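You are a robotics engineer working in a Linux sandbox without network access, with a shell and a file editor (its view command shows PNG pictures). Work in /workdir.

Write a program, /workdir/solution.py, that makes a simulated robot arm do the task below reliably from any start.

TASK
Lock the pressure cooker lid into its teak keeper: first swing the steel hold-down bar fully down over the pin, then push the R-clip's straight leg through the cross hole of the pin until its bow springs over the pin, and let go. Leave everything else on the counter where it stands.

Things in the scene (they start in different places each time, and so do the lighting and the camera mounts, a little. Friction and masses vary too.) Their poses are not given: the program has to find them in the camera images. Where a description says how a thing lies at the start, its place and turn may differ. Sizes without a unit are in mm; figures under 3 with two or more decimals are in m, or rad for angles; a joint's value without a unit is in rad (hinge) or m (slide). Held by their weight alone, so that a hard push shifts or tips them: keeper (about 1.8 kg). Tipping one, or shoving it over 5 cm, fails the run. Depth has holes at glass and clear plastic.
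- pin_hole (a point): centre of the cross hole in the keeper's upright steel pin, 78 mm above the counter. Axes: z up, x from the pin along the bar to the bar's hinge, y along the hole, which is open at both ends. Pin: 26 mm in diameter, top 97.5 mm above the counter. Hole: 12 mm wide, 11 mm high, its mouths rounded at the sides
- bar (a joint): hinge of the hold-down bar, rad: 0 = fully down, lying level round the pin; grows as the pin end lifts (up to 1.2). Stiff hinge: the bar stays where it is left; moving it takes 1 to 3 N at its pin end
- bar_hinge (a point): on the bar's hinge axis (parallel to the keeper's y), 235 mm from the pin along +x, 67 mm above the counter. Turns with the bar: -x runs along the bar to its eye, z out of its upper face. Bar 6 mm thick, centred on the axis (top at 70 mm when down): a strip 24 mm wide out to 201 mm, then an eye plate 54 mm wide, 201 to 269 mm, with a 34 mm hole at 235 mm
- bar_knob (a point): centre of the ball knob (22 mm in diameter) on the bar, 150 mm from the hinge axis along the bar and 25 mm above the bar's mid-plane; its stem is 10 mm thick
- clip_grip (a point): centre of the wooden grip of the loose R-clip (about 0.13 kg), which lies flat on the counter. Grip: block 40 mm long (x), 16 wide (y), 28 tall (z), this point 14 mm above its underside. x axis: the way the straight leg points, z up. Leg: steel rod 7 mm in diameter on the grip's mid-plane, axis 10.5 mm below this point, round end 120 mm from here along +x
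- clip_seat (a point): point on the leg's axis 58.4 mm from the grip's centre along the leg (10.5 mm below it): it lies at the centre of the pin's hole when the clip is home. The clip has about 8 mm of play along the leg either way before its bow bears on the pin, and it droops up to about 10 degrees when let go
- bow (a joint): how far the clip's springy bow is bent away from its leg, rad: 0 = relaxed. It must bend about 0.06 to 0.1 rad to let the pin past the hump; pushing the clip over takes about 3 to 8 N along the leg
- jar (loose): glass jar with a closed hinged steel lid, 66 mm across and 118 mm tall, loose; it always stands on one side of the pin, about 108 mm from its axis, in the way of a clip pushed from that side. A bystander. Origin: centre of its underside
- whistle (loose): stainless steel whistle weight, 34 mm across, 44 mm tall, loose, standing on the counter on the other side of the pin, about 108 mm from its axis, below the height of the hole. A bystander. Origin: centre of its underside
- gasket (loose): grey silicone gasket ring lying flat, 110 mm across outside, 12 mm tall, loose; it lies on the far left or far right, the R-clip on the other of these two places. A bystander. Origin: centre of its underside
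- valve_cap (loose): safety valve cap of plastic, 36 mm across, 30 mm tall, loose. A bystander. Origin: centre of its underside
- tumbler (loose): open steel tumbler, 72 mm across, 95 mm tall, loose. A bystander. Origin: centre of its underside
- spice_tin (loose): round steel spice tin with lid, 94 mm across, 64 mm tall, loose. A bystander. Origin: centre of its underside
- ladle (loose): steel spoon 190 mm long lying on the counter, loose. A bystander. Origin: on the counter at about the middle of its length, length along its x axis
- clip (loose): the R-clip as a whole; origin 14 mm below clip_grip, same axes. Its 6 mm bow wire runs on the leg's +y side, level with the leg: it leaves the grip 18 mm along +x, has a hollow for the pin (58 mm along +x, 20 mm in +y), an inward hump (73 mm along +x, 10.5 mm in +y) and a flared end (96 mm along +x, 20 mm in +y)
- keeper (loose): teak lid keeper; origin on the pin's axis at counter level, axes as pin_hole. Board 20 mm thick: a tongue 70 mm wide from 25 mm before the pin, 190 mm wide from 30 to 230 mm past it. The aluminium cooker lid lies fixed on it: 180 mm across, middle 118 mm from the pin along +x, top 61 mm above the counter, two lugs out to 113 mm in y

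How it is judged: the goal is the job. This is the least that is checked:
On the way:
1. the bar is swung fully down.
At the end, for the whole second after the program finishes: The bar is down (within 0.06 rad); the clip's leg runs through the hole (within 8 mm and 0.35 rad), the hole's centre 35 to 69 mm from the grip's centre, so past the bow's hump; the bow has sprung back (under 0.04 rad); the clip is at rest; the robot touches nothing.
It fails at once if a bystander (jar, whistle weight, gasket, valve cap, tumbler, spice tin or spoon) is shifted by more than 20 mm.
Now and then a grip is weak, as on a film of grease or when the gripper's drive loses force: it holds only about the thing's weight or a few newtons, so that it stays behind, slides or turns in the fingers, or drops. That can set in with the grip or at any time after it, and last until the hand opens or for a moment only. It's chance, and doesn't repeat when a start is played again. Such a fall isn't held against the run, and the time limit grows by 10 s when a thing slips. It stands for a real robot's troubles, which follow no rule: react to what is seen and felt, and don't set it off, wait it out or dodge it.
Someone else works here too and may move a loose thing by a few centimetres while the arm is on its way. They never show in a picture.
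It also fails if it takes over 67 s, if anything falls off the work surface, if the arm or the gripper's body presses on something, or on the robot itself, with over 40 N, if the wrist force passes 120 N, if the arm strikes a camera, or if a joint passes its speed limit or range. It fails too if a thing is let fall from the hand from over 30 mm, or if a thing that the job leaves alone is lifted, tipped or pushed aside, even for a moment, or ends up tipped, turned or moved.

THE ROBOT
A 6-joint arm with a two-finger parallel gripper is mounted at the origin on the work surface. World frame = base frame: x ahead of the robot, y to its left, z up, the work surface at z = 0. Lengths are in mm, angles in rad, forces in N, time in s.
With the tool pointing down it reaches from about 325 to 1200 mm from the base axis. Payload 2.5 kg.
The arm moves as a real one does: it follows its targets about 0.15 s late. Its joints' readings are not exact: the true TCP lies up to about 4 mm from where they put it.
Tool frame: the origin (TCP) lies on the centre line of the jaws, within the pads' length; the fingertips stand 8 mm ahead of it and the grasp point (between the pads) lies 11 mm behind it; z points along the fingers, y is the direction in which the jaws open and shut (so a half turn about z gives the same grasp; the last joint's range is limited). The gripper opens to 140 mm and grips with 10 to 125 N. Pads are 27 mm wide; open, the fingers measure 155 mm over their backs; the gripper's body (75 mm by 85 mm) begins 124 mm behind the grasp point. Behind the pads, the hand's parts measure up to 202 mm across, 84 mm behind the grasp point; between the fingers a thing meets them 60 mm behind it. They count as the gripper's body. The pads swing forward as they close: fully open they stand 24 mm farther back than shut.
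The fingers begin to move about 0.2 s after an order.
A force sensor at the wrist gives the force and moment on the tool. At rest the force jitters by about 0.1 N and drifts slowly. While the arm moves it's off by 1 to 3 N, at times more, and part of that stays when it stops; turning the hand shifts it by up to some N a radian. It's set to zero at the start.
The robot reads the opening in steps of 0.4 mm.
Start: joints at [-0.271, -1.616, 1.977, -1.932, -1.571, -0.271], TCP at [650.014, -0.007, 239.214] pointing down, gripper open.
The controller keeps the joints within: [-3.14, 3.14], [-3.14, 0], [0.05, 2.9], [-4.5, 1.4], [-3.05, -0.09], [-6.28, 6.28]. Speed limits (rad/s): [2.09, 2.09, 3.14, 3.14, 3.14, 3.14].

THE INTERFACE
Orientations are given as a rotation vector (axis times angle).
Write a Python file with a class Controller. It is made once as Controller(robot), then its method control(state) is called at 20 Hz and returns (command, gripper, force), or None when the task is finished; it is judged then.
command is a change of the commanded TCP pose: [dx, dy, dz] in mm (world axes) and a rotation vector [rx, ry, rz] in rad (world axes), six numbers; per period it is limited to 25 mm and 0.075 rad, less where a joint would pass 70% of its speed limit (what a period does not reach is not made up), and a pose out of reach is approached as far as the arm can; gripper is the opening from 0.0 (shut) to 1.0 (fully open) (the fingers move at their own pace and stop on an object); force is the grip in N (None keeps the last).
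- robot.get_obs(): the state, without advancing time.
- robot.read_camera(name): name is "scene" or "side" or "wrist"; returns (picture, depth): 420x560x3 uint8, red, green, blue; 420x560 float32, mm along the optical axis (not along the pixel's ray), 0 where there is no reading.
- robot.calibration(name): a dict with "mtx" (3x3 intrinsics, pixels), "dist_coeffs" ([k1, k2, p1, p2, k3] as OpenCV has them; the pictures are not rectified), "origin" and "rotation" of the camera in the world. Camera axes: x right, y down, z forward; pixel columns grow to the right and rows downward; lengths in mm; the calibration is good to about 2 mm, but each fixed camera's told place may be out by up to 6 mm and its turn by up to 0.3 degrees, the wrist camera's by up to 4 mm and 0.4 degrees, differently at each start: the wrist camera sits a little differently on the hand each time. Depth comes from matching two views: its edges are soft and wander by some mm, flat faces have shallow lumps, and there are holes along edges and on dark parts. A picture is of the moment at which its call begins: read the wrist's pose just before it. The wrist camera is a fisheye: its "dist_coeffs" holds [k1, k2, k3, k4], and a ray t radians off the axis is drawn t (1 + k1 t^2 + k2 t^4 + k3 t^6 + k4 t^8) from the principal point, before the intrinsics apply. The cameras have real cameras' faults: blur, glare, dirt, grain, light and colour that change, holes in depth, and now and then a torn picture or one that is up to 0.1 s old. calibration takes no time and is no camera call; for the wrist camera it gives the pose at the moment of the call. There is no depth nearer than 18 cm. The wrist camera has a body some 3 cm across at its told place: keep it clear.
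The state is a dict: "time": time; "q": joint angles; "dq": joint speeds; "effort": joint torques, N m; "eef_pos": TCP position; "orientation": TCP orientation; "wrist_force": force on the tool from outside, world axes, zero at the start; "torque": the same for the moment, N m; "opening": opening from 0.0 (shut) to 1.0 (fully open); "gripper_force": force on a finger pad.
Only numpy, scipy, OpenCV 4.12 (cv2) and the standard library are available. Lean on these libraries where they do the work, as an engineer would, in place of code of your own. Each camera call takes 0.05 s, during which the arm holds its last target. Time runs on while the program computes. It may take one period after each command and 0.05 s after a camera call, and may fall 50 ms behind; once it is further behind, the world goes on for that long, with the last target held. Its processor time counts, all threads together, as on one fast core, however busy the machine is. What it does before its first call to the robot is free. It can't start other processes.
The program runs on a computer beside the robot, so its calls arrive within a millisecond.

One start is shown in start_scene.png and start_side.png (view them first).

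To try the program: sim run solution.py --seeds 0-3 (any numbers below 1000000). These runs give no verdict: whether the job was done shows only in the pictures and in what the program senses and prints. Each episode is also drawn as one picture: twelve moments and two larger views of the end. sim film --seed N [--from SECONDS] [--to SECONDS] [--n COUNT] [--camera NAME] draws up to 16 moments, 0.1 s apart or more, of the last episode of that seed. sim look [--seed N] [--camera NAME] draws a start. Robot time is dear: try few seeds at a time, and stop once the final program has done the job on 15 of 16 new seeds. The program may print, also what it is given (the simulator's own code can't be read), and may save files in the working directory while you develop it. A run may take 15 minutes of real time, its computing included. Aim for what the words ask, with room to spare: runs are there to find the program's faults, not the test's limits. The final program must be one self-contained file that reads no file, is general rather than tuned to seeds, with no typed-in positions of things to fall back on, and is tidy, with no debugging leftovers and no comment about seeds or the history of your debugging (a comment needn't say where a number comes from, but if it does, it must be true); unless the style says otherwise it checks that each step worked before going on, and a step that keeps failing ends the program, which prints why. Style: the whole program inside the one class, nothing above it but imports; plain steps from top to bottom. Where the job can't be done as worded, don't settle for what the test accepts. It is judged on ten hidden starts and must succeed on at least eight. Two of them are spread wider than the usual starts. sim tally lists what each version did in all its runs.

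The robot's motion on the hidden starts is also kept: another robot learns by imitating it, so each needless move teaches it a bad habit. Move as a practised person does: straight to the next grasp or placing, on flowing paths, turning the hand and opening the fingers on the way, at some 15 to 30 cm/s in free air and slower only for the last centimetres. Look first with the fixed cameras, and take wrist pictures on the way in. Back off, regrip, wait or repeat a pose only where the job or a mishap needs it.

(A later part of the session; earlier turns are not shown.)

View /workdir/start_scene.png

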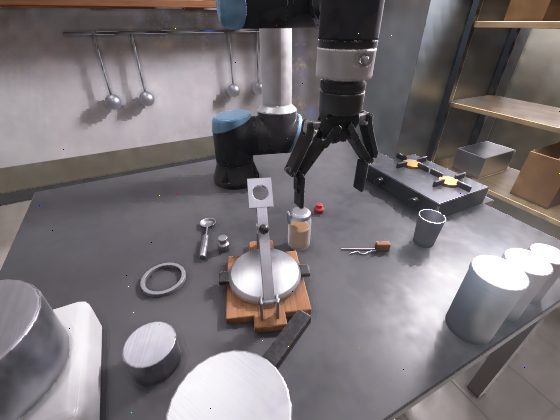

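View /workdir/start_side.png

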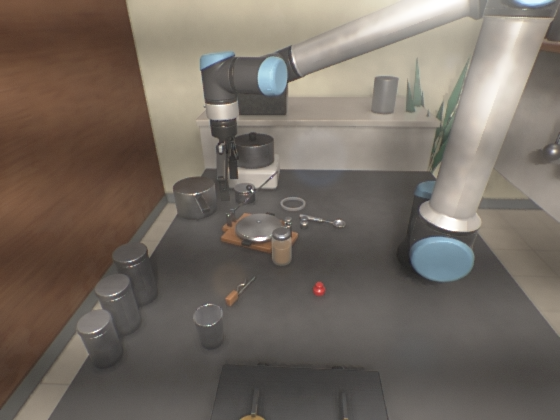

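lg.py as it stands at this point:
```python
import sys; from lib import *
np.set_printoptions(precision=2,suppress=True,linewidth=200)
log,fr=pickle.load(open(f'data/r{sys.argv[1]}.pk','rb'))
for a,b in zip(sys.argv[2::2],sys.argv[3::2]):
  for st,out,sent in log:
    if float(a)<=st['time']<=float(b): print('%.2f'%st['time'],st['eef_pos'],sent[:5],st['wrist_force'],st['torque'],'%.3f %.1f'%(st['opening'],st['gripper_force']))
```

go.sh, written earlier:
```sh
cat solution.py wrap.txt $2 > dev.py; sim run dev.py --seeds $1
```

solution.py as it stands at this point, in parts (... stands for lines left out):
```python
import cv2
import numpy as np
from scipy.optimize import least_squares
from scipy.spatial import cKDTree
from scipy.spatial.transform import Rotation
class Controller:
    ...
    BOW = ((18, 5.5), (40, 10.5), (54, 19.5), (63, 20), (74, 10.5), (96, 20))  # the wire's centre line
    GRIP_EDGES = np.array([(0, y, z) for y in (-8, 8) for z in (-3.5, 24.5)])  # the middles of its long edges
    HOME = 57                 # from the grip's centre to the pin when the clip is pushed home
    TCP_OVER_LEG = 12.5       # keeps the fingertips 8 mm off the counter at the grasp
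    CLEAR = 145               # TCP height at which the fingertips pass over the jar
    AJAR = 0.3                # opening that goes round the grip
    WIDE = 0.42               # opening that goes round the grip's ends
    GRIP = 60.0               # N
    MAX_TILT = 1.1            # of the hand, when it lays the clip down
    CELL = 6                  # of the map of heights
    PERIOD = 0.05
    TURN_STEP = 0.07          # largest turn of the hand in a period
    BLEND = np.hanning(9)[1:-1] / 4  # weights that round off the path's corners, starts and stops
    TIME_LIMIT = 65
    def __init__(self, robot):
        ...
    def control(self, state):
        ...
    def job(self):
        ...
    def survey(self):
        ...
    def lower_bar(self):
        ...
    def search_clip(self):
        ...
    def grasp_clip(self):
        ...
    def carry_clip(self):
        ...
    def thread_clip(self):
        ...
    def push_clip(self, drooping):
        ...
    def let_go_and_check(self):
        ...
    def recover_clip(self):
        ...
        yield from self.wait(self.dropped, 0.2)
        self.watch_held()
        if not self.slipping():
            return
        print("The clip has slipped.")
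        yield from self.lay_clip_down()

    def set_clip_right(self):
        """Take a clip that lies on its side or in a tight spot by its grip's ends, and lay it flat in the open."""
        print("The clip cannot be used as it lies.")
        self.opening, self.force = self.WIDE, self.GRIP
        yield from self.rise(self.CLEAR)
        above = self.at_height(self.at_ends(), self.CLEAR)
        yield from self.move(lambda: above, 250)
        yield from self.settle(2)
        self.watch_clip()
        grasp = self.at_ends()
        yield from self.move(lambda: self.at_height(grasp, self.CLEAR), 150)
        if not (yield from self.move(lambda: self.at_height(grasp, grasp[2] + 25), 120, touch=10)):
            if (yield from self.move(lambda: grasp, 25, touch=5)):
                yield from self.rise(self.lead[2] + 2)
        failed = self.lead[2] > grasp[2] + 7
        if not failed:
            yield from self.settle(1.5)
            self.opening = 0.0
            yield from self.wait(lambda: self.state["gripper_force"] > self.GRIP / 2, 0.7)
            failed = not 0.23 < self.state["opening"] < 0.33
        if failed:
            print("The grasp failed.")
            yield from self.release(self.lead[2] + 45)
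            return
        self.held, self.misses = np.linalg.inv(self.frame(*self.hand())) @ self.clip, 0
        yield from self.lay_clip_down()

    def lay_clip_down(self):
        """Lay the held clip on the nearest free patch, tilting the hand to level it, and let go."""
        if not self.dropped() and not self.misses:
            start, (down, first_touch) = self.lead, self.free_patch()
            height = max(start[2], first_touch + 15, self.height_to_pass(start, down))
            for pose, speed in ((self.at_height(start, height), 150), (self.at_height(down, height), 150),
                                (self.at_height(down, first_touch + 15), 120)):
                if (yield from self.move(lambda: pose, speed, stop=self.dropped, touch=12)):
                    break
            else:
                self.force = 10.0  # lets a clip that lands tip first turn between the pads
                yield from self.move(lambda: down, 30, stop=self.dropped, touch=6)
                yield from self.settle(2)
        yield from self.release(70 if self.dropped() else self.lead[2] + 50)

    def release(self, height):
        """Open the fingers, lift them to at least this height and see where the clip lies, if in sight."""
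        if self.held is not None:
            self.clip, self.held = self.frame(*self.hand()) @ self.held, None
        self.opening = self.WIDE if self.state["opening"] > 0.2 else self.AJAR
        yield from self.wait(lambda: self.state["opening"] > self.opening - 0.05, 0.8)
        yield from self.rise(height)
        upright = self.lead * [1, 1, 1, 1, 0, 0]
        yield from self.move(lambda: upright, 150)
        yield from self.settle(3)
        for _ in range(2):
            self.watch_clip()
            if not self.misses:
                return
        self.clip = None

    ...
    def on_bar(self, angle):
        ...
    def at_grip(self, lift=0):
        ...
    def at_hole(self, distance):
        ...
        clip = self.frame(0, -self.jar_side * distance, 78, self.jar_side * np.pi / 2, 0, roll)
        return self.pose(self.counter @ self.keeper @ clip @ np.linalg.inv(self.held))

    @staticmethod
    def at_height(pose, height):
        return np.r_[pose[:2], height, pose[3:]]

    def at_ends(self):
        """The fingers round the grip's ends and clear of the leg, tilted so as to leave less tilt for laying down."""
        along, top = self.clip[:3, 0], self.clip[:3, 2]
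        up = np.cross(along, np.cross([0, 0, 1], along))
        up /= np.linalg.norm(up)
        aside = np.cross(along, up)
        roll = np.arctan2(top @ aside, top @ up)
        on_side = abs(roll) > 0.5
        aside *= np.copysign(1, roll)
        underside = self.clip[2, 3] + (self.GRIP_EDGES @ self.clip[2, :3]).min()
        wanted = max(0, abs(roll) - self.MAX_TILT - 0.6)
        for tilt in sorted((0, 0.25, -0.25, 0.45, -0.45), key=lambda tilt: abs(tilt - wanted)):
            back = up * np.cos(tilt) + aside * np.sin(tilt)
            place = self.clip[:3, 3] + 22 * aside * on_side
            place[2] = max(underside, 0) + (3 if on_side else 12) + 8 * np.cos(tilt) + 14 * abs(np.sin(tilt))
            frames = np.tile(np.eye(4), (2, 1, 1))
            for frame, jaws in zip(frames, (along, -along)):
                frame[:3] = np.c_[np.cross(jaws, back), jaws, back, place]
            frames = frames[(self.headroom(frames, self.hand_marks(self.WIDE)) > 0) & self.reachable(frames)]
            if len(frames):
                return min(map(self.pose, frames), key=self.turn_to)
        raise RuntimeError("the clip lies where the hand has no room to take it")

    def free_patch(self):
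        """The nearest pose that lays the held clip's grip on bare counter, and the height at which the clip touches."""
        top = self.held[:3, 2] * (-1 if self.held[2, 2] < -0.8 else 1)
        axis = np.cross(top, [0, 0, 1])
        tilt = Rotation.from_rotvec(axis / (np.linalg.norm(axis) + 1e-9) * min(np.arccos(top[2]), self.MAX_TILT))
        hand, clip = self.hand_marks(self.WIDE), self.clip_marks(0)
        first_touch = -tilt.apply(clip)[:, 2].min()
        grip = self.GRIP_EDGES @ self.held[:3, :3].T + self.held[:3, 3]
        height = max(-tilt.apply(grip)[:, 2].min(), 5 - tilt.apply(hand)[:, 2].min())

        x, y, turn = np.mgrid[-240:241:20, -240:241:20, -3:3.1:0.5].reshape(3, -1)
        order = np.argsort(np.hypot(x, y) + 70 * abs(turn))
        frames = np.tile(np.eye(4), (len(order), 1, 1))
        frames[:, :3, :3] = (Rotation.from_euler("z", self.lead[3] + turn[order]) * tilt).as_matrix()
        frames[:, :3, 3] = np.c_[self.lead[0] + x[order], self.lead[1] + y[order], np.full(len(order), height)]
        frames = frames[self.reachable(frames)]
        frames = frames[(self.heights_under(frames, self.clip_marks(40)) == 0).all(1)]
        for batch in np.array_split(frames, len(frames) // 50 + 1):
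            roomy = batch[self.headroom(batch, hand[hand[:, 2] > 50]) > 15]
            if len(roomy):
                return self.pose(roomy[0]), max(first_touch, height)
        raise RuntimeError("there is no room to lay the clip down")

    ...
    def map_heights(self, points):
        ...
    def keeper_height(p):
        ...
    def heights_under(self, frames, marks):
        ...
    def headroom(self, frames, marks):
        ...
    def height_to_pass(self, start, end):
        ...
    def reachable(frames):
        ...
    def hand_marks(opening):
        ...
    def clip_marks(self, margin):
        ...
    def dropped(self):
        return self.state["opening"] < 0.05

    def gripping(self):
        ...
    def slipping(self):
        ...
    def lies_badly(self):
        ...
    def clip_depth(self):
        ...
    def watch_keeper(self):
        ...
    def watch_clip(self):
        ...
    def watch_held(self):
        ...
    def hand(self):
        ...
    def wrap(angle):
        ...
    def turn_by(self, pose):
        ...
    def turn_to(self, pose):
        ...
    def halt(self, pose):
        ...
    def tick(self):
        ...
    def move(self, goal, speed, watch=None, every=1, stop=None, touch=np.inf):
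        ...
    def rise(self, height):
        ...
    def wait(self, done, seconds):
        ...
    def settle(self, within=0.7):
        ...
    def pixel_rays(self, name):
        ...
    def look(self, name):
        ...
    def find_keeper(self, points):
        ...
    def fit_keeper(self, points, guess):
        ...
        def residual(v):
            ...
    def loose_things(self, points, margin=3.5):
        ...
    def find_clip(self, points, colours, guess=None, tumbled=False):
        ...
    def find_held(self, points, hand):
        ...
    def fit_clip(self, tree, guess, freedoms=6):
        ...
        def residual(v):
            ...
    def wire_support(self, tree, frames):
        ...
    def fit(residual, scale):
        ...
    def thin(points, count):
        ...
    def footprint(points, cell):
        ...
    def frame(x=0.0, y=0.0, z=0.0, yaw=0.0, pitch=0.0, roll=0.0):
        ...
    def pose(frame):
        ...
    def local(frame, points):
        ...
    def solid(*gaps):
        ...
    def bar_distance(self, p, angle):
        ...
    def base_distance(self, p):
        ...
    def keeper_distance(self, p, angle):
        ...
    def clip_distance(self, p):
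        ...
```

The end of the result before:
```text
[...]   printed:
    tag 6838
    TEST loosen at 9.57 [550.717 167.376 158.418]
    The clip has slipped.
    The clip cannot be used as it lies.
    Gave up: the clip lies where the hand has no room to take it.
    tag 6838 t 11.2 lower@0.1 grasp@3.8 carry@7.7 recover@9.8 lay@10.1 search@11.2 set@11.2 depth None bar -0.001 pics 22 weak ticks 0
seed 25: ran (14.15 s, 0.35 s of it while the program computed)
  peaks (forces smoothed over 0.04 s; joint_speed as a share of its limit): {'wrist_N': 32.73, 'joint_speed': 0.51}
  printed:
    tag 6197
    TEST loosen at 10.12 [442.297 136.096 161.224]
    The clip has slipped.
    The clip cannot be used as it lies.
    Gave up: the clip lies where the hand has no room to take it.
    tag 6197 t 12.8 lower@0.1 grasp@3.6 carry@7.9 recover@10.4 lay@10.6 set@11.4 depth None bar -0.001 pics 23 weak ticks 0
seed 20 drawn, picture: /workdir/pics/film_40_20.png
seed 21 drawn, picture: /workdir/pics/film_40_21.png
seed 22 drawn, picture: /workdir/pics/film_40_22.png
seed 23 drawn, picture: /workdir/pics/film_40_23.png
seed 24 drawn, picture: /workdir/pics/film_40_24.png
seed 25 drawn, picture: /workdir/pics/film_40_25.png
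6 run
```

```bash
cd /workdir; for t in 6673 6838 6197; do grep room data/r$t.txt; done;  awk '$1>9 && $1<20' data/r5568.txt | grep -v ' K '|tail -32; grep -E 'room|pass' data/r6099.txt;  sim film --seed 21 --from 11 --to 16 --camera side
```

```text
3.76 room [8.] [ 346.815 -354.048    2.254    0.269   -0.008   -0.007] False
10.96 room [6.127] [394.642 -51.693  20.254   2.767   0.051  -2.195] True
3.77 room [8.] [600.529 348.513   2.793  -2.021   0.003   0.024] False
11.18 room [8.] [632.018  66.464  11.515  -2.97   -0.189  -1.578] True
3.62 room [8.] [442.793 390.766   2.846  -2.02   -0.035  -0.05 ] False
11.40 room [-0.498] [523.595 -37.027  24.037   2.649   0.188   1.428] True
9.35      fit 6 [ 524.998 -238.705   92.797   -0.439   -0.002   -0.001] 0.00
9.35      fit 6 [ 575.95  -269.487    9.124    2.88    -0.009    0.145] 0.50
9.35      fit 6 [ 604.995 -277.042    7.711    2.973    0.035    0.188] 0.28
9.35 << lay_clip_down None
9.35 << recover_clip None
9.35 >> search_clip
9.35      fit 6 [ 516.02  -258.735    8.954   -0.259    0.05     1.577] 0.94
9.35      fit 6 [ 516.018 -258.735    8.954   -0.259    0.05     1.577] 0.94
9.35      fit 6 [ 515.98  -258.771    8.945   -0.258    0.051    1.575] 0.94
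9.35 << search_clip None
9.35 room [8.] [ 516.018 -258.735    8.954   -0.259    0.05     1.577] True
9.35 >> set_clip_right
10.86      fit 6 [ 517.249 -260.859    8.694   -0.255    0.044    1.577] 0.94
13.51 >> lay_clip_down
13.51 pass [ 511.697 -282.147   11.559   -1.826    0.      -0.044] [ 511.697 -282.147   27.721   -1.826   -1.1      0.   ] 68.89940366328722
14.80      fit 6 [ 518.031 -261.307    8.948   -0.257    0.049    1.577] 0.67
14.80      fit 6 [ 607.121 -286.412   -0.996    0.404   -0.105   -0.329] 0.17
14.80      fit 6 [ 543.949 -276.489   12.393   -0.164    0.114    0.376] 0.50
14.80 << lay_clip_down None
14.80 << set_clip_right None
14.80 room [8.] [ 518.031 -261.307    8.948   -0.257    0.049    1.577] True
14.80 >> set_clip_right
15.70      fit 6 [ 518.343 -261.382    9.015   -0.25     0.048    1.591] 0.88
18.35 >> lay_clip_down
18.35 pass [ 512.89  -282.696   11.529   -1.821    0.      -0.048] [ 512.89  -282.696   27.646   -1.821   -1.1      0.   ] 69.0205546646145
19.62      fit 6 [ 519.265 -261.831    8.731   -0.258    0.049    1.568] 0.68
19.62      fit 6 [ 603.043 -279.389    1.352    0.32    -0.067    0.655] 0.17
19.62      fit 6 [ 544.513 -281.195    9.517   -0.1      0.077   -0.036] 0.41
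19.62 << lay_clip_down None
19.62 << set_clip_right None
19.62 room [8.] [ 519.265 -261.831    8.731   -0.258    0.049    1.568] True
19.62 >> set_clip_right
3.74 room [8.] [ 512.366 -273.726    2.82     1.719   -0.006   -0.063] False
7.44 pass [ 536.17  -262.911   16.       1.709    0.       0.   ] [509.42  200.205  93.43   -1.853  -0.      0.008] 158.73448634112842
11.79 room [8.123] [531.464 180.876  19.671  -2.112  -0.002  -2.127] True
16.17 pass [550.179 170.221  16.293   5.738   0.45    0.005] [610.179 270.221  29.279  -0.545  -1.1     0.   ] 117.77613205995404
17.66 room [8.] [530.781 182.226  19.779  -2.119   0.001  -2.166] True
21.21 pass [550.621 170.225  16.293   5.725   0.45   -0.003] [610.621 270.225  29.415  -0.559  -1.1     0.   ] 116.34387648170285
22.63 room [8.] [531.043 182.391  19.726  -2.144  -0.     -2.167] True
26.18 pass [551.188 171.39   16.293   5.713   0.45    0.002] [611.188 271.39   29.415  -0.571  -1.1     0.   ] 116.69429024707253
27.64 room [8.07] [531.549 183.887  19.937  -2.135   0.003  -2.164] True
31.19 pass [551.058 172.033  16.293   5.722   0.45    0.003] [611.058 272.033  29.337  -0.561  -1.1     0.   ] 116.29217448221465
32.54 room [8.063] [531.555 184.094  19.823  -2.134   0.001  -2.151] True
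36.09 pass [551.599 171.565  16.293   5.708   0.45   -0.001] [611.599 271.565  29.441  -0.575  -1.1     0.   ] 116.7510766724767
37.58 room [8.068] [532.067 184.153  19.864  -2.133   0.002  -2.156] True
41.12 pass [551.47  172.343  16.293   5.722   0.45    0.001] [611.47  272.343  29.339  -0.562  -1.1     0.   ] 116.0449320725576
42.60 room [8.] [532.397 184.448  19.763  -2.132   0.002  -2.165] True
46.15 pass [551.858 172.516  16.293   5.718   0.45    0.001] [611.858 272.516  29.363  -0.565  -1.1     0.   ] 116.24043025241396
picture: /workdir/pics/part_1_21.png
```

```bash
cd /workdir; python3 lg.py 5568 12.6 14.0; python3 lg.py 6099 15.6 16.8
```

```text
12.61 [ 511.7  -282.15   26.35] [ 511.7  -282.15   21.56   -1.83    0.  ] [ 0.02 -0.47  0.08] [-0.02 -0.12 -0.  ] 0.420 0.0
12.66 [ 511.7  -282.15   25.09] [ 511.7  -282.15   20.31   -1.83    0.  ] [-0.35 -0.23  0.18] [-0.02 -0.11  0.01] 0.420 0.0
12.71 [ 511.7  -282.15   23.84] [ 511.7  -282.15   19.06   -1.83    0.  ] [ 0.04  0.18 -0.17] [-0.03 -0.12  0.  ] 0.420 0.0
12.76 [ 511.7  -282.15   22.59] [ 511.7  -282.15   17.81   -1.83    0.  ] [ 0.05 -0.09  0.21] [-0.03 -0.11 -0.01] 0.420 0.0
12.81 [ 511.7  -282.15   21.34] [ 511.7  -282.15   16.56   -1.83    0.  ] [0.07 0.16 0.04] [-0.02 -0.11 -0.  ] 0.420 0.0
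12.86 [ 511.7  -282.15   20.09] [ 511.7  -282.15   15.31   -1.83    0.  ] [ 0.64 -0.01  0.56] [-0.02 -0.1  -0.  ] 0.420 0.0
12.91 [ 511.7  -282.15   18.84] [ 511.7  -282.15   14.11   -1.83    0.  ] [ 0.1  -0.48  0.26] [-0.02 -0.12 -0.01] 0.420 0.0
12.96 [ 511.7  -282.15   17.59] [ 511.7  -282.15   13.06   -1.83    0.  ] [-0.22  0.05  0.65] [-0.03 -0.11  0.  ] 0.420 0.0
13.01 [ 511.7  -282.15   16.35] [ 511.7  -282.15   12.28   -1.83    0.  ] [-0.14  0.12  0.13] [-0.02 -0.11  0.  ] 0.420 0.0
13.06 [ 511.7  -282.15   15.16] [ 511.7  -282.15   11.81   -1.83    0.  ] [ 0.21 -0.35  0.01] [-0.02 -0.11 -0.01] 0.420 0.0
13.11 [ 511.68 -282.14   14.06] [ 511.7  -282.15   11.61   -1.83    0.  ] [-0.09  0.03  0.55] [-0.02 -0.11 -0.01] 0.420 0.0
13.16 [ 511.67 -282.12   13.16] [ 511.7  -282.15   11.56   -1.83    0.  ] [-0.01 -0.34  0.13] [-0.02 -0.1  -0.01] 0.420 0.0
13.21 [ 511.66 -282.11   12.48] [ 511.7  -282.15   11.56   -1.83    0.  ] [ 0.05 -0.36  0.26] [-0.02 -0.11 -0.01] 0.420 0.0
13.26 [ 511.66 -282.11   12.05] [ 511.7  -282.15   11.56   -1.83    0.  ] [-0.44 -0.33  0.07] [-0.02 -0.11 -0.01] 0.420 0.0
13.31 [ 511.66 -282.12   11.8 ] [ 511.7  -282.15   11.56   -1.83    0.  ] [-0.14 -0.11 -0.04] [-0.03 -0.11 -0.02] 0.420 0.0
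13.36 [ 511.67 -282.12   11.67] [ 511.7  -282.15   11.56   -1.83    0.  ] [-0.02 -0.11 -0.3 ] [-0.03 -0.1  -0.01] 0.420 0.0
13.41 [ 511.68 -282.13   11.61] [ 511.7  -282.15   11.56   -1.83    0.  ] [-0.16 -0.04  0.24] [-0.03 -0.1   0.  ] 0.420 0.0
13.46 [ 511.69 -282.14   11.59] [ 511.7  -282.15   11.56   -1.83    0.  ] [-0.01 -0.06 -0.01] [-0.04 -0.11 -0.01] 0.349 0.0
13.51 [ 511.73 -282.17   11.6 ] [ 511.7  -282.15   11.83   -1.83    0.  ] [-4.07  2.88 18.57] [1.05 1.65 0.05] 0.266 43.6
13.85 [ 512.02 -282.45   11.93] [ 512.02 -282.45   11.93   -1.83   -0.  ] [-0.27  0.34  6.62] [ 0.26  0.09 -0.01] 0.260 58.9
13.90 [ 512.01 -282.44   11.97] [ 512.02 -282.45   11.93   -1.83   -0.  ] [0.21 0.07 4.73] [ 0.12 -0.09 -0.01] 0.260 58.8
13.95 [ 512.03 -282.44   12.01] [ 512.02 -282.45   11.93   -1.83   -0.  ] [-0.07  0.27  3.22] [ 0.13 -0.08 -0.01] 0.260 58.8
14.00 [ 512.05 -282.46   12.03] [ 512.02 -282.45   11.93   -1.83   -0.  ] [-0.52  0.41  3.13] [ 0.24  0.06 -0.  ] 0.260 58.8
15.62 [550.18 170.22  22.33] [550.18 170.22  17.79   5.74   0.45] [-0.4  -0.2  -0.31] [-0.55 -0.88  0.01] 0.420 0.0
15.67 [550.18 170.22  21.08] [550.18 170.22  17.01   5.74   0.45] [-0.42 -0.14 -0.2 ] [-0.55 -0.87  0.  ] 0.420 0.0
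15.72 [550.17 170.22  19.89] [550.18 170.22  16.54   5.74   0.45] [-0.45  0.03 -0.18] [-0.55 -0.88  0.01] 0.420 0.0
15.77 [550.16 170.22  18.8 ] [550.18 170.22  16.34   5.74   0.45] [-0.28  0.16 -0.2 ] [-0.54 -0.88  0.  ] 0.420 0.0
15.82 [550.14 170.22  17.9 ] [550.18 170.22  16.29   5.74   0.45] [-0.24  0.04 -0.09] [-0.55 -0.89  0.01] 0.420 0.0
15.87 [550.13 170.22  17.23] [550.18 170.22  16.29   5.74   0.45] [ 0.09 -0.13 -0.1 ] [-0.55 -0.88  0.01] 0.420 0.0
15.92 [550.13 170.22  16.79] [550.18 170.22  16.29   5.74   0.45] [-0.28 -0.36 -0.05] [-0.56 -0.88 -0.01] 0.420 0.0
15.97 [550.13 170.22  16.54] [550.18 170.22  16.29   5.74   0.45] [-0.19 -0.14 -0.  ] [-0.54 -0.88  0.  ] 0.420 0.0
16.02 [550.15 170.22  16.41] [550.18 170.22  16.29   5.74   0.45] [-0.09 -0.23 -0.05] [-0.54 -0.88  0.  ] 0.420 0.0
16.07 [550.16 170.22  16.35] [550.18 170.22  16.29   5.74   0.45] [-0.15 -0.36 -0.47] [-0.54 -0.87  0.  ] 0.420 0.0
16.12 [550.17 170.22  16.32] [550.18 170.22  16.29   5.74   0.45] [-0.12 -0.38 -0.43] [-0.54 -0.88 -0.  ] 0.349 0.0
16.17 [550.19 170.25  16.33] [550.18 170.22  16.57   5.74   0.45] [-0.93  0.83 14.2 ] [ 0.83  1.28 -0.12] 0.266 38.7
16.51 [550.57 170.23  16.62] [550.18 170.22  17.78   5.74   0.45] [ 0.38 -0.23  6.77] [-0.03 -0.04 -0.05] 0.255 59.0
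16.56 [550.56 170.22  16.67] [550.18 170.22  20.59   5.74   0.45] [ 0.82 -0.09  4.85] [-0.12 -0.39 -0.1 ] 0.255 58.9
16.61 [550.41 170.23  16.9 ] [550.41 170.23  16.9    5.74   0.45] [ 0.23 -0.14 -0.76] [-0.58 -1.06 -0.01] 0.255 58.9
16.66 [550.14 170.21  17.63] [550.41 170.23  16.9    5.74   0.45] [-0.39 -0.27 -1.97] [-0.65 -1.05  0.01] 0.255 59.0
16.71 [550.32 170.21  18.13] [550.41 170.23  16.9    5.74   0.45] [-0.01  0.05 -1.14] [-0.61 -1.1   0.  ] 0.255 59.0
16.76 [550.38 170.21  17.79] [550.41 170.23  16.9    5.74   0.45] [ 0.32 -0.4  -1.82] [-0.64 -1.13 -0.01] 0.255 59.0
```

```bash
cd /workdir; python3 - <<'E'
s=open('solution.py').read()
def rep(a,b,n=1):
    global s
    assert s.count(a)>=1,a
    s=s.replace(a,b)
def section(start,end,new):
    global s
    i=s.index(start); j=s.index(end,i); s=s[:i]+new+s[j:]
section("    def set_clip_right","    def release",'''    def set_clip_right(self):
        """Take a clip that lies on its side or in a tight spot as best it can be taken, and lay it in the open."""
        print("The clip cannot be used as it lies.")
        grasp, self.opening = self.rescue_grasp()
        self.force = self.GRIP
        yield from self.rise(self.CLEAR)
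        yield from self.move(lambda: self.at_height(grasp, self.CLEAR), 250)
        yield from self.settle(2)
        self.watch_clip()
        grasp, self.opening = self.rescue_grasp()
        yield from self.move(lambda: self.at_height(grasp, self.CLEAR), 150)
        if not (yield from self.move(lambda: self.at_height(grasp, grasp[2] + 25), 120, touch=10)):
            if (yield from self.move(lambda: grasp, 25, touch=5)):
                yield from self.rise(self.lead[2] + 2)
        if self.lead[2] < grasp[2] + 7:
            yield from self.settle(1.5)
            self.opening = 0.0
            yield from self.wait(lambda: self.state["gripper_force"] > 0.9 * self.GRIP, 0.8)
        if self.state["gripper_force"] < self.GRIP / 2:
            print("The grasp failed.")
            yield from self.release(self.lead[2] + 45)
            return
        self.held, self.misses = np.linalg.inv(self.frame(*self.hand())) @ self.clip, 0
        yield from self.lay_clip_down()

    def lay_clip_down(self):
        """Lay the held clip on the nearest free patch, tilting the hand to level it, and let go."""
        if not self.dropped() and not self.misses:
            start, (down, first_touch) = self.lead, self.free_patch()
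            height = max(start[2], first_touch + 15, self.height_to_pass(start, down))
            for pose, touch in ((self.at_height(start, height), 40), (self.at_height(down, height), 12),
                                (self.at_height(down, first_touch + 15), 12)):
                if (yield from self.move(lambda: pose, 150, stop=self.dropped, touch=touch)):
                    break
            else:
                self.force = 10.0  # lets a clip that lands tip first turn between the pads
                yield from self.move(lambda: down, 30, stop=self.dropped, touch=6)
                yield from self.settle(2)
        yield from self.release(70 if self.dropped() else self.lead[2] + 50)

''')
section("    def at_ends","    def free_patch",'''    def rescue_grasp(self):
        """The best pose, and its opening, that has room to take the clip however it lies.

        Held by the grip's ends, the clip can be rolled upright by tilting the hand. Held across its
        grip or its wires, it can at least be moved into the open.
        """
        along, top = self.clip[:3, 0], self.clip[:3, 2]
        aside = np.cross(along, [0, 0, 1])
        aside *= np.copysign(1 / np.linalg.norm(aside), top @ aside)
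        up = np.cross(aside, along)
        up *= np.sign(up[2])
        roll = np.arccos(np.clip(top @ up, -1, 1))
        underside = self.clip[2, 3] + (self.GRIP_EDGES @ self.clip[2, :3]).min()
        ends = self.clip[:3, 3] + 22 * aside * (roll > 0.5)  # beside the leg, or else above it
        ends[2] = underside + (3 if roll > 0.5 else 12)

        tilts = sorted((0, 0.25, -0.25, 0.45, -0.45), key=lambda tilt: abs(tilt - max(0, roll - self.MAX_TILT - 0.6)))
        ways = [(ends, along, aside, tilt, self.WIDE) for tilt in tilts if roll < 2.6]
        for spot in ((0, 0, 10.5, 1), (45, 6, 0, 1), (80, 6, 0, 1)):
            ways += [((self.clip @ spot)[:3] - [0, 0, 8], aside, along, tilt, 0.33) for tilt in (0, 0.3, -0.3, 0.55, -0.55)]
        for tips, jaws, lean, tilt, opening in ways:
            back = up * np.cos(tilt) + lean * np.sin(tilt)
            place = tips + [0, 0, 8 * np.cos(tilt) + 14 * abs(np.sin(tilt))]
            frames = np.tile(np.eye(4), (2, 1, 1))
            frames[:, :3] = [np.c_[np.cross(y, back), y, back, place] for y in (jaws, -jaws)]
            lift = np.maximum(0, 2 - self.headroom(frames, self.hand_marks(opening)))
            frames[:, 2, 3] += lift
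            frames = frames[(lift < 5) & self.reachable(frames)]
            if len(frames):
                return min(map(self.pose, frames), key=self.turn_to), opening
        raise RuntimeError("the clip lies where the hand has no room to take it")

''')
rep('''        axis = np.cross(top, [0, 0, 1])
''','''        if abs(self.held[1, 2]) > 0.5:  # held on its side: only its length can be levelled
            top = np.cross(self.held[:3, 0], [0, 1, 0])
            top *= np.sign(top[2]) / np.linalg.norm(top)
        axis = np.cross(top, [0, 0, 1])
''')
rep('return self.state["opening"] < 0.05\n','return self.state["opening"] < 0.012\n')
rep('''self.opening = self.WIDE if self.state["opening"] > 0.2 else self.AJAR''','''self.opening = np.clip(self.state["opening"] + 0.16, self.AJAR, self.WIDE)''')
open('solution.py','w').write(s)
E
bash go.sh 20-25 drop.txt
```

```text
seed 20: ran (51.51 s, 0.51 s of it while the program computed)
  peaks (forces smoothed over 0.04 s; joint_speed as a share of its limit): {'wrist_N': 36.99, 'joint_speed': 0.49}; upsets: ['clip was moved 26 mm at 4.6 s']
  printed:
    tag 6673
    TEST loosen at 9.48 [ 378.106 -135.16   160.122]
    The clip has slipped.
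    The clip cannot be used as it lies.
    The clip cannot be used as it lies.
    The grasp failed.
    The clip cannot be used as it lies.
    The grasp failed.
    The clip cannot be used as it lies.
    The grasp failed.
    The clip cannot be used as it lies.
    The grasp failed.
    The clip cannot be used as it lies.
    The grasp failed.
    The clip cannot be used as it lies.
    The grasp failed.
    Gave up: the clip does not go home.
    tag 6673 t 50.2 lower@0.1 grasp@3.8 carry@7.4 recover@9.7 lay@9.9 search@11.0 set@11.0 lay@14.6 set@19.6 set@25.9 set@30.7 set@35.6 set@40.5 set@45.3 depth None bar -0.003 pics 36 weak ticks 0
seed 21: ran (31.47 s, 0.57 s of it while the program computed)
  peaks (forces smoothed over 0.04 s; joint_speed as a share of its limit): {'wrist_N': 28.67, 'joint_speed': 0.47}
  printed:
    tag 5568
    TEST loosen at 7.84 [ 555.53  -263.837   92.365]
    The clip has slipped.
    The grasp failed.
    The clip cannot be used as it lies.
    The bar is down and the clip is home.
    tag 5568 t 30.1 lower@0.1 grasp@3.7 carry@7.1 recover@8.1 lay@8.3 grasp@9.4 search@12.6 set@12.6 lay@16.8 grasp@20.8 carry@24.5 thread@27.2 push@27.9 let@29.2 depth 59.6679314415239 bar -0.002 pics 42 weak ticks 0
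seed 22: ran (19.49 s, 0.24 s of it while the program computed)
  peaks (forces smoothed over 0.04 s; joint_speed as a share of its limit): {'wrist_N': 28.96, 'joint_speed': 0.55}
  printed:
    tag 6688
    TEST loosen at 9.44 [542.428 249.449 101.507]
    The clip has slipped.
    The bar is down and the clip is home.
    tag 6688 t 18.1 lower@0.1 grasp@3.8 carry@8.0 recover@9.7 lay@9.9 grasp@10.9 carry@13.2 thread@15.2 push@15.9 let@17.2 depth 59.0707045664815 bar -0.002 pics 34 weak ticks 0
seed 23: ran (20.09 s, 0.24 s of it while the program computed)
  peaks (forces smoothed over 0.04 s; joint_speed as a share of its limit): {'wrist_N': 28.43, 'joint_speed': 0.56}; upsets: ['clip was moved 27 mm at 4.3 s']
  printed:
    tag 6099
    TEST loosen at 10.19 [515.109  71.711 157.962]
    The clip has slipped.
    The bar is down and the clip is home.
    tag 6099 t 18.7 lower@0.1 grasp@3.7 carry@7.4 recover@10.4 lay@10.7 grasp@11.8 carry@14.4 thread@15.8 push@16.5 let@17.8 depth 58.44709672801425 bar 0.000 pics 36 weak ticks 0
seed 24: ran (43.14 s, 1.19 s of it while the program computed)
  peaks (forces smoothed over 0.04 s; joint_speed as a share of its limit): {'wrist_N': 29.97, 'joint_speed': 0.56}; upsets: ['clip was moved 35 mm at 4.9 s']
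  printed:
    tag 6838
    TEST loosen at 9.57 [550.835 167.306 158.483]
    The clip has slipped.
    The clip cannot be used as it lies.
    The clip cannot be used as it lies.
    The clip has slipped.
    The bar is down and the clip is home.
    tag 6838 t 41.8 lower@0.1 grasp@3.8 carry@7.7 recover@9.8 lay@10.1 search@11.2 set@11.2 lay@14.8 set@19.1 lay@23.7 grasp@28.0 carry@31.7 recover@32.0 lay@32.2 grasp@33.4 carry@35.1 thread@38.8 push@39.6 let@40.8 depth 57.02647803529258 bar -0.001 pics 53 weak ticks 6
seed 25: ran (45.81 s, 0.91 s of it while the program computed)
  peaks (forces smoothed over 0.04 s; joint_speed as a share of its limit): {'wrist_N': 32.73, 'joint_speed': 0.7}
  printed:
    tag 6197
    TEST loosen at 10.12 [442.297 136.096 161.224]
    The clip has slipped.
    The clip cannot be used as it lies.
    The grasp failed.
    The clip cannot be used as it lies.
    The clip cannot be used as it lies.
    Gave up: the leg does not come in line with the hole.
    tag 6197 t 44.5 lower@0.1 grasp@3.6 carry@7.9 recover@10.4 lay@10.6 search@11.4 set@11.4 set@15.4 lay@19.6 set@24.2 lay@28.8 grasp@34.1 carry@38.4 depth None bar -0.043 pics 58 weak ticks 1
seed 20 drawn, picture: /workdir/pics/film_46_20.png
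seed 21 drawn, picture: /workdir/pics/film_46_21.png
seed 22 drawn, picture: /workdir/pics/film_46_22.png
seed 23 drawn, picture: /workdir/pics/film_46_23.png
seed 24 drawn, picture: /workdir/pics/film_46_24.png
seed 25 drawn, picture: /workdir/pics/film_46_25.png
6 run
```

```bash
cd /workdir; grep -E 'room|pass|>>' data/r6673.txt | head -20; python3 lg.py 6673 23.5 25 | awk 'NR%3==0'; echo; awk '$1>8.9 && $1<13' data/r5568.txt | grep -v ' K '; echo;  grep -E 'room|pass|>>' data/r6197.txt;  awk '$1>38' data/r6197.txt | tail -32; python3 -c "
import cv2,numpy as np
cv2.imwrite('pics/d.png',np.vstack([np.hstack([cv2.imread(f'pics/film_46_{k}.png') for k in ks]) for ks in ((20,25),)]))"
```

View /workdir/pics/d.png

```text
0.07 >> lower_bar
3.78 room [8.] [ 345.783 -353.835    2.329    0.267   -0.011   -0.007] False
3.78 >> grasp_clip
7.43 >> carry_clip
7.43 pass [ 326.047 -339.22    16.       0.258    0.       0.   ] [452.613 156.035  95.161  -1.556   0.004  -0.   ] 160.22609022272
9.73 >> recover_clip
9.93 >> lay_clip_down
10.98 >> search_clip
10.98 room [-62.] [402.525 -33.24   11.34    2.739  -0.193  -1.552] True
10.98 >> set_clip_right
14.58 >> lay_clip_down
14.58 pass [361.913 -15.727  13.861  -0.397   0.191   0.   ] [341.913 -15.727  13.001  -0.897  -0.      0.   ] 150.4287985251798
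19.61 room [20.106] [375.228 -56.889  25.59    2.251  -0.025  -1.522] True
19.61 >> set_clip_right
25.86 room [20.322] [376.826 -54.956  26.131   2.283  -0.052  -1.553] True
25.86 >> set_clip_right
30.71 room [18.534] [380.53  -49.479  26.457   2.279  -0.046  -1.563] True
30.71 >> set_clip_right
35.61 room [20.35] [378.168 -52.228  26.26    2.313  -0.049  -1.562] True
35.61 >> set_clip_right
23.61 [359.4  -69.15  40.76] [359.4  -69.14  35.98  -2.45   0.25] [ 0.48 -0.81 -0.  ] [-0.49  0.37 -0.01] 0.420 0.0
23.76 [359.4  -69.15  37.01] [359.4  -69.14  32.48  -2.45   0.25] [ 0.21 -0.79 -0.09] [-0.48  0.36 -0.  ] 0.420 0.0
23.91 [359.39 -69.13  33.49] [359.4  -69.14  31.03  -2.45   0.25] [ 0.44 -0.79 -0.49] [-0.49  0.36 -0.  ] 0.420 0.0
24.06 [359.37 -69.1   31.48] [359.4  -69.14  30.98  -2.45   0.25] [ 0.7  -0.64 -0.38] [-0.49  0.36 -0.  ] 0.420 0.0
24.21 [359.38 -69.12  31.04] [359.4  -69.14  30.98  -2.45   0.25] [ 0.47 -0.87 -0.24] [-0.48  0.37 -0.01] 0.420 0.0
24.36 [359.39 -69.13  30.99] [359.4  -69.14  30.98  -2.45   0.25] [ 0.18 -0.66  0.39] [-0.38  0.43  0.02] 0.172 0.2
24.51 [359.4  -69.14  30.98] [359.4  -69.14  30.98  -2.45   0.25] [ 0.37 -0.64  0.17] [-0.48  0.35 -0.  ] 0.000 0.0
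24.66 [359.4  -69.14  30.98] [359.4  -69.14  30.98  -2.45   0.25] [ 0.63 -0.68  0.07] [-0.47  0.37  0.  ] 0.000 0.0
24.81 [359.4  -69.14  30.98] [359.4  -69.14  30.98  -2.45   0.25] [ 0.26 -0.87 -0.03] [-0.49  0.37  0.  ] 0.000 0.0
24.96 [359.4  -69.14  30.98] [359.4  -69.14  30.98  -2.45   0.25] [ 0.36 -1.06 -0.13] [-0.47  0.36 -0.01] 0.000 0.0

9.39      fit 6 [ 524.901 -238.364   92.638   -0.44    -0.003   -0.001] 0.00
9.39      fit 6 [ 575.822 -273.523   10.038    2.855    0.024    0.182] 0.65
9.39      fit 6 [ 605.314 -282.699    1.921    2.807   -0.065    0.071] 0.44
9.39 << lay_clip_down None
9.39 << recover_clip None
9.39 room [14.361] [ 575.822 -273.523   10.038    2.855    0.024    0.182] False
9.39 >> grasp_clip
9.99      fit 6 [ 578.029 -274.32    10.788    2.889   -0.05     0.129] 0.50
9.99      fit 6 [ 570.657 -276.948    3.074    2.612   -0.026    0.283] 0.30
9.99      fit 6 [ 605.798 -282.735    8.609    2.776    0.034    0.046] 0.50
10.64      fit 6 [ 577.093 -274.545   11.118    2.901   -0.048    0.066] 0.47
10.64      fit 6 [ 577.045 -275.044    4.523    2.896   -0.099    0.079] 0.35
10.64      fit 6 [ 606.274 -285.008    7.669    2.895    0.038    0.155] 0.44
11.29      fit 6 [ 575.939 -275.249   10.203    2.897   -0.061    0.083] 0.50
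11.29      fit 6 [ 582.714 -278.402    4.734   -0.417   -0.071   -0.098] 0.33
12.59      fit 6 [ 575.959 -275.485   10.629    2.901   -0.055    0.087] 0.52
12.59      fit 6 [ 573.533 -274.69     2.512   -0.746   -0.014    0.377] 0.24
12.59      fit 6 [ 601.362 -295.72     8.135    2.725    0.009   -0.226] 0.43
12.59      fit 6 [ 576.436 -275.199   10.762    2.907   -0.051    0.085] 0.50
12.59      fit 6 [ 579.637 -281.989    3.228   -0.698   -0.036    0.197] 0.22
12.59 << grasp_clip False
12.59 >> search_clip
12.59      fit 6 [ 517.657 -260.314    8.712   -0.348    0.046    1.563] 0.96
12.59      fit 6 [ 517.608 -260.309    8.703   -0.348    0.046    1.562] 0.96
12.59      fit 6 [ 517.573 -260.396    8.778   -0.346    0.05     1.568] 0.95
12.59 << search_clip None
12.59 room [8.] [ 517.657 -260.314    8.712   -0.348    0.046    1.563] True
12.59 >> set_clip_right

0.07 >> lower_bar
3.62 room [8.] [442.793 390.766   2.846  -2.02   -0.035  -0.05 ] False
3.62 >> grasp_clip
7.87 >> carry_clip
7.87 pass [452.592 391.66   16.     -2.017   0.      0.   ] [ 419.425 -310.714   90.812    1.475   -0.004   -0.008] 161.21775693679922
10.37 >> recover_clip
10.57 >> lay_clip_down
10.57 pass [438.175  40.956 161.218  -3.405  -0.003  -0.003] [398.175  80.956  26.332  -2.905  -1.1     0.001] 291.0665928348646
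11.43 >> search_clip
11.43 room [-12.] [520.749 -43.087   9.776   2.582   0.002   1.643] True
11.43 >> set_clip_right
15.38 room [-12.] [521.196 -43.361   8.707   2.597   0.047   1.563] True
15.38 >> set_clip_right
19.57 >> lay_clip_down
19.57 pass [482.643 -19.683  16.363  -3.681  -0.252   0.   ] [522.643  40.317  17.953   2.602  -0.3     0.   ] 181.13360767245308
24.20 room [8.] [557.849  13.749   8.393   2.586   0.009   1.53 ] True
24.20 >> set_clip_right
28.75 >> lay_clip_down
28.75 pass [571.873  38.747  11.764  -2.107   0.      0.046] [571.873  38.747  28.008   2.676   1.1     0.   ] 69.33165606588416
34.06 room [8.] [560.061  39.958   3.341   1.097  -0.004   0.247] False
34.06 >> grasp_clip
38.41 >> carry_clip
38.41 pass [556.345  41.389  16.     -5.163   0.      0.   ] [ 417.662 -321.266   84.214    1.508    0.156    0.001] 140.90275731905712
42.46      fit 5 [ 1.939  4.44  -6.149 -0.009 -0.17   0.001] 0.94
42.46      aim 25.12 [ 0.2 -0.  -0.9] 59.1
42.66   K [ 430.708 -151.367   -0.064] -0.048 0.97
42.66      fit 5 [ 1.849  4.597 -6.144 -0.012 -0.17   0.002] 0.90
42.66      aim 24.90 [ 0.  -0.2 -0.9] 59.1
42.86   K [ 430.665 -151.804   -0.061] -0.044 0.97
42.86      fit 5 [ 1.824  4.524 -6.111 -0.01  -0.169  0.002] 0.92
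42.86      aim 24.97 [ 0.3 -0.1 -1.1] 59.0
43.06   K [ 430.531 -151.411   -0.064] -0.043 0.97
43.06      fit 5 [ 1.861  4.423 -5.951 -0.011 -0.168  0.002] 0.93
43.06      aim 25.02 [ 0.1 -0.5 -1.1] 59.1
43.26   K [ 430.585 -151.739   -0.062] -0.038 0.97
43.26      fit 5 [ 2.     4.581 -6.114 -0.013 -0.17   0.002] 0.92
43.26      aim 24.94 [ 0.  -0.  -1.1] 59.1
43.46   K [ 430.625 -151.962   -0.062] -0.042 0.97
43.46      fit 5 [ 1.916  4.391 -6.045 -0.009 -0.169  0.001] 0.91
43.46      aim 25.02 [ 0.1 -0.  -0.9] 59.1
43.66   K [ 430.654 -151.593   -0.064] -0.056 0.97
43.66      fit 5 [ 1.822  4.407 -6.203 -0.011 -0.17   0.002] 0.91
43.66      aim 24.93 [ 0.1  0.1 -1.2] 59.1
43.86   K [ 430.65  -151.902   -0.059] -0.041 0.97
43.86      fit 5 [ 1.84   4.473 -6.045 -0.012 -0.169  0.002] 0.92
43.86      aim 24.92 [ 0.  -0.2 -1. ] 59.1
44.06   K [ 430.642 -151.536   -0.061] -0.044 0.96
44.06      fit 5 [ 1.9    4.277 -6.126 -0.009 -0.172  0.001] 0.94
44.06      aim 24.74 [ 0.1 -0.2 -1.2] 59.1
44.26   K [ 430.637 -151.523   -0.063] -0.054 0.97
44.26      fit 5 [ 1.9    4.398 -6.167 -0.009 -0.171  0.001] 0.94
44.26      aim 24.80 [ 0.   0.  -1.1] 59.1
44.46   K [ 430.45  -151.421   -0.063] -0.043 0.97
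44.46      fit 5 [ 1.912  4.089 -6.131 -0.005 -0.17   0.001] 0.92
44.46      aim 25.11 [-0.   0.1 -0.9] 59.1
```

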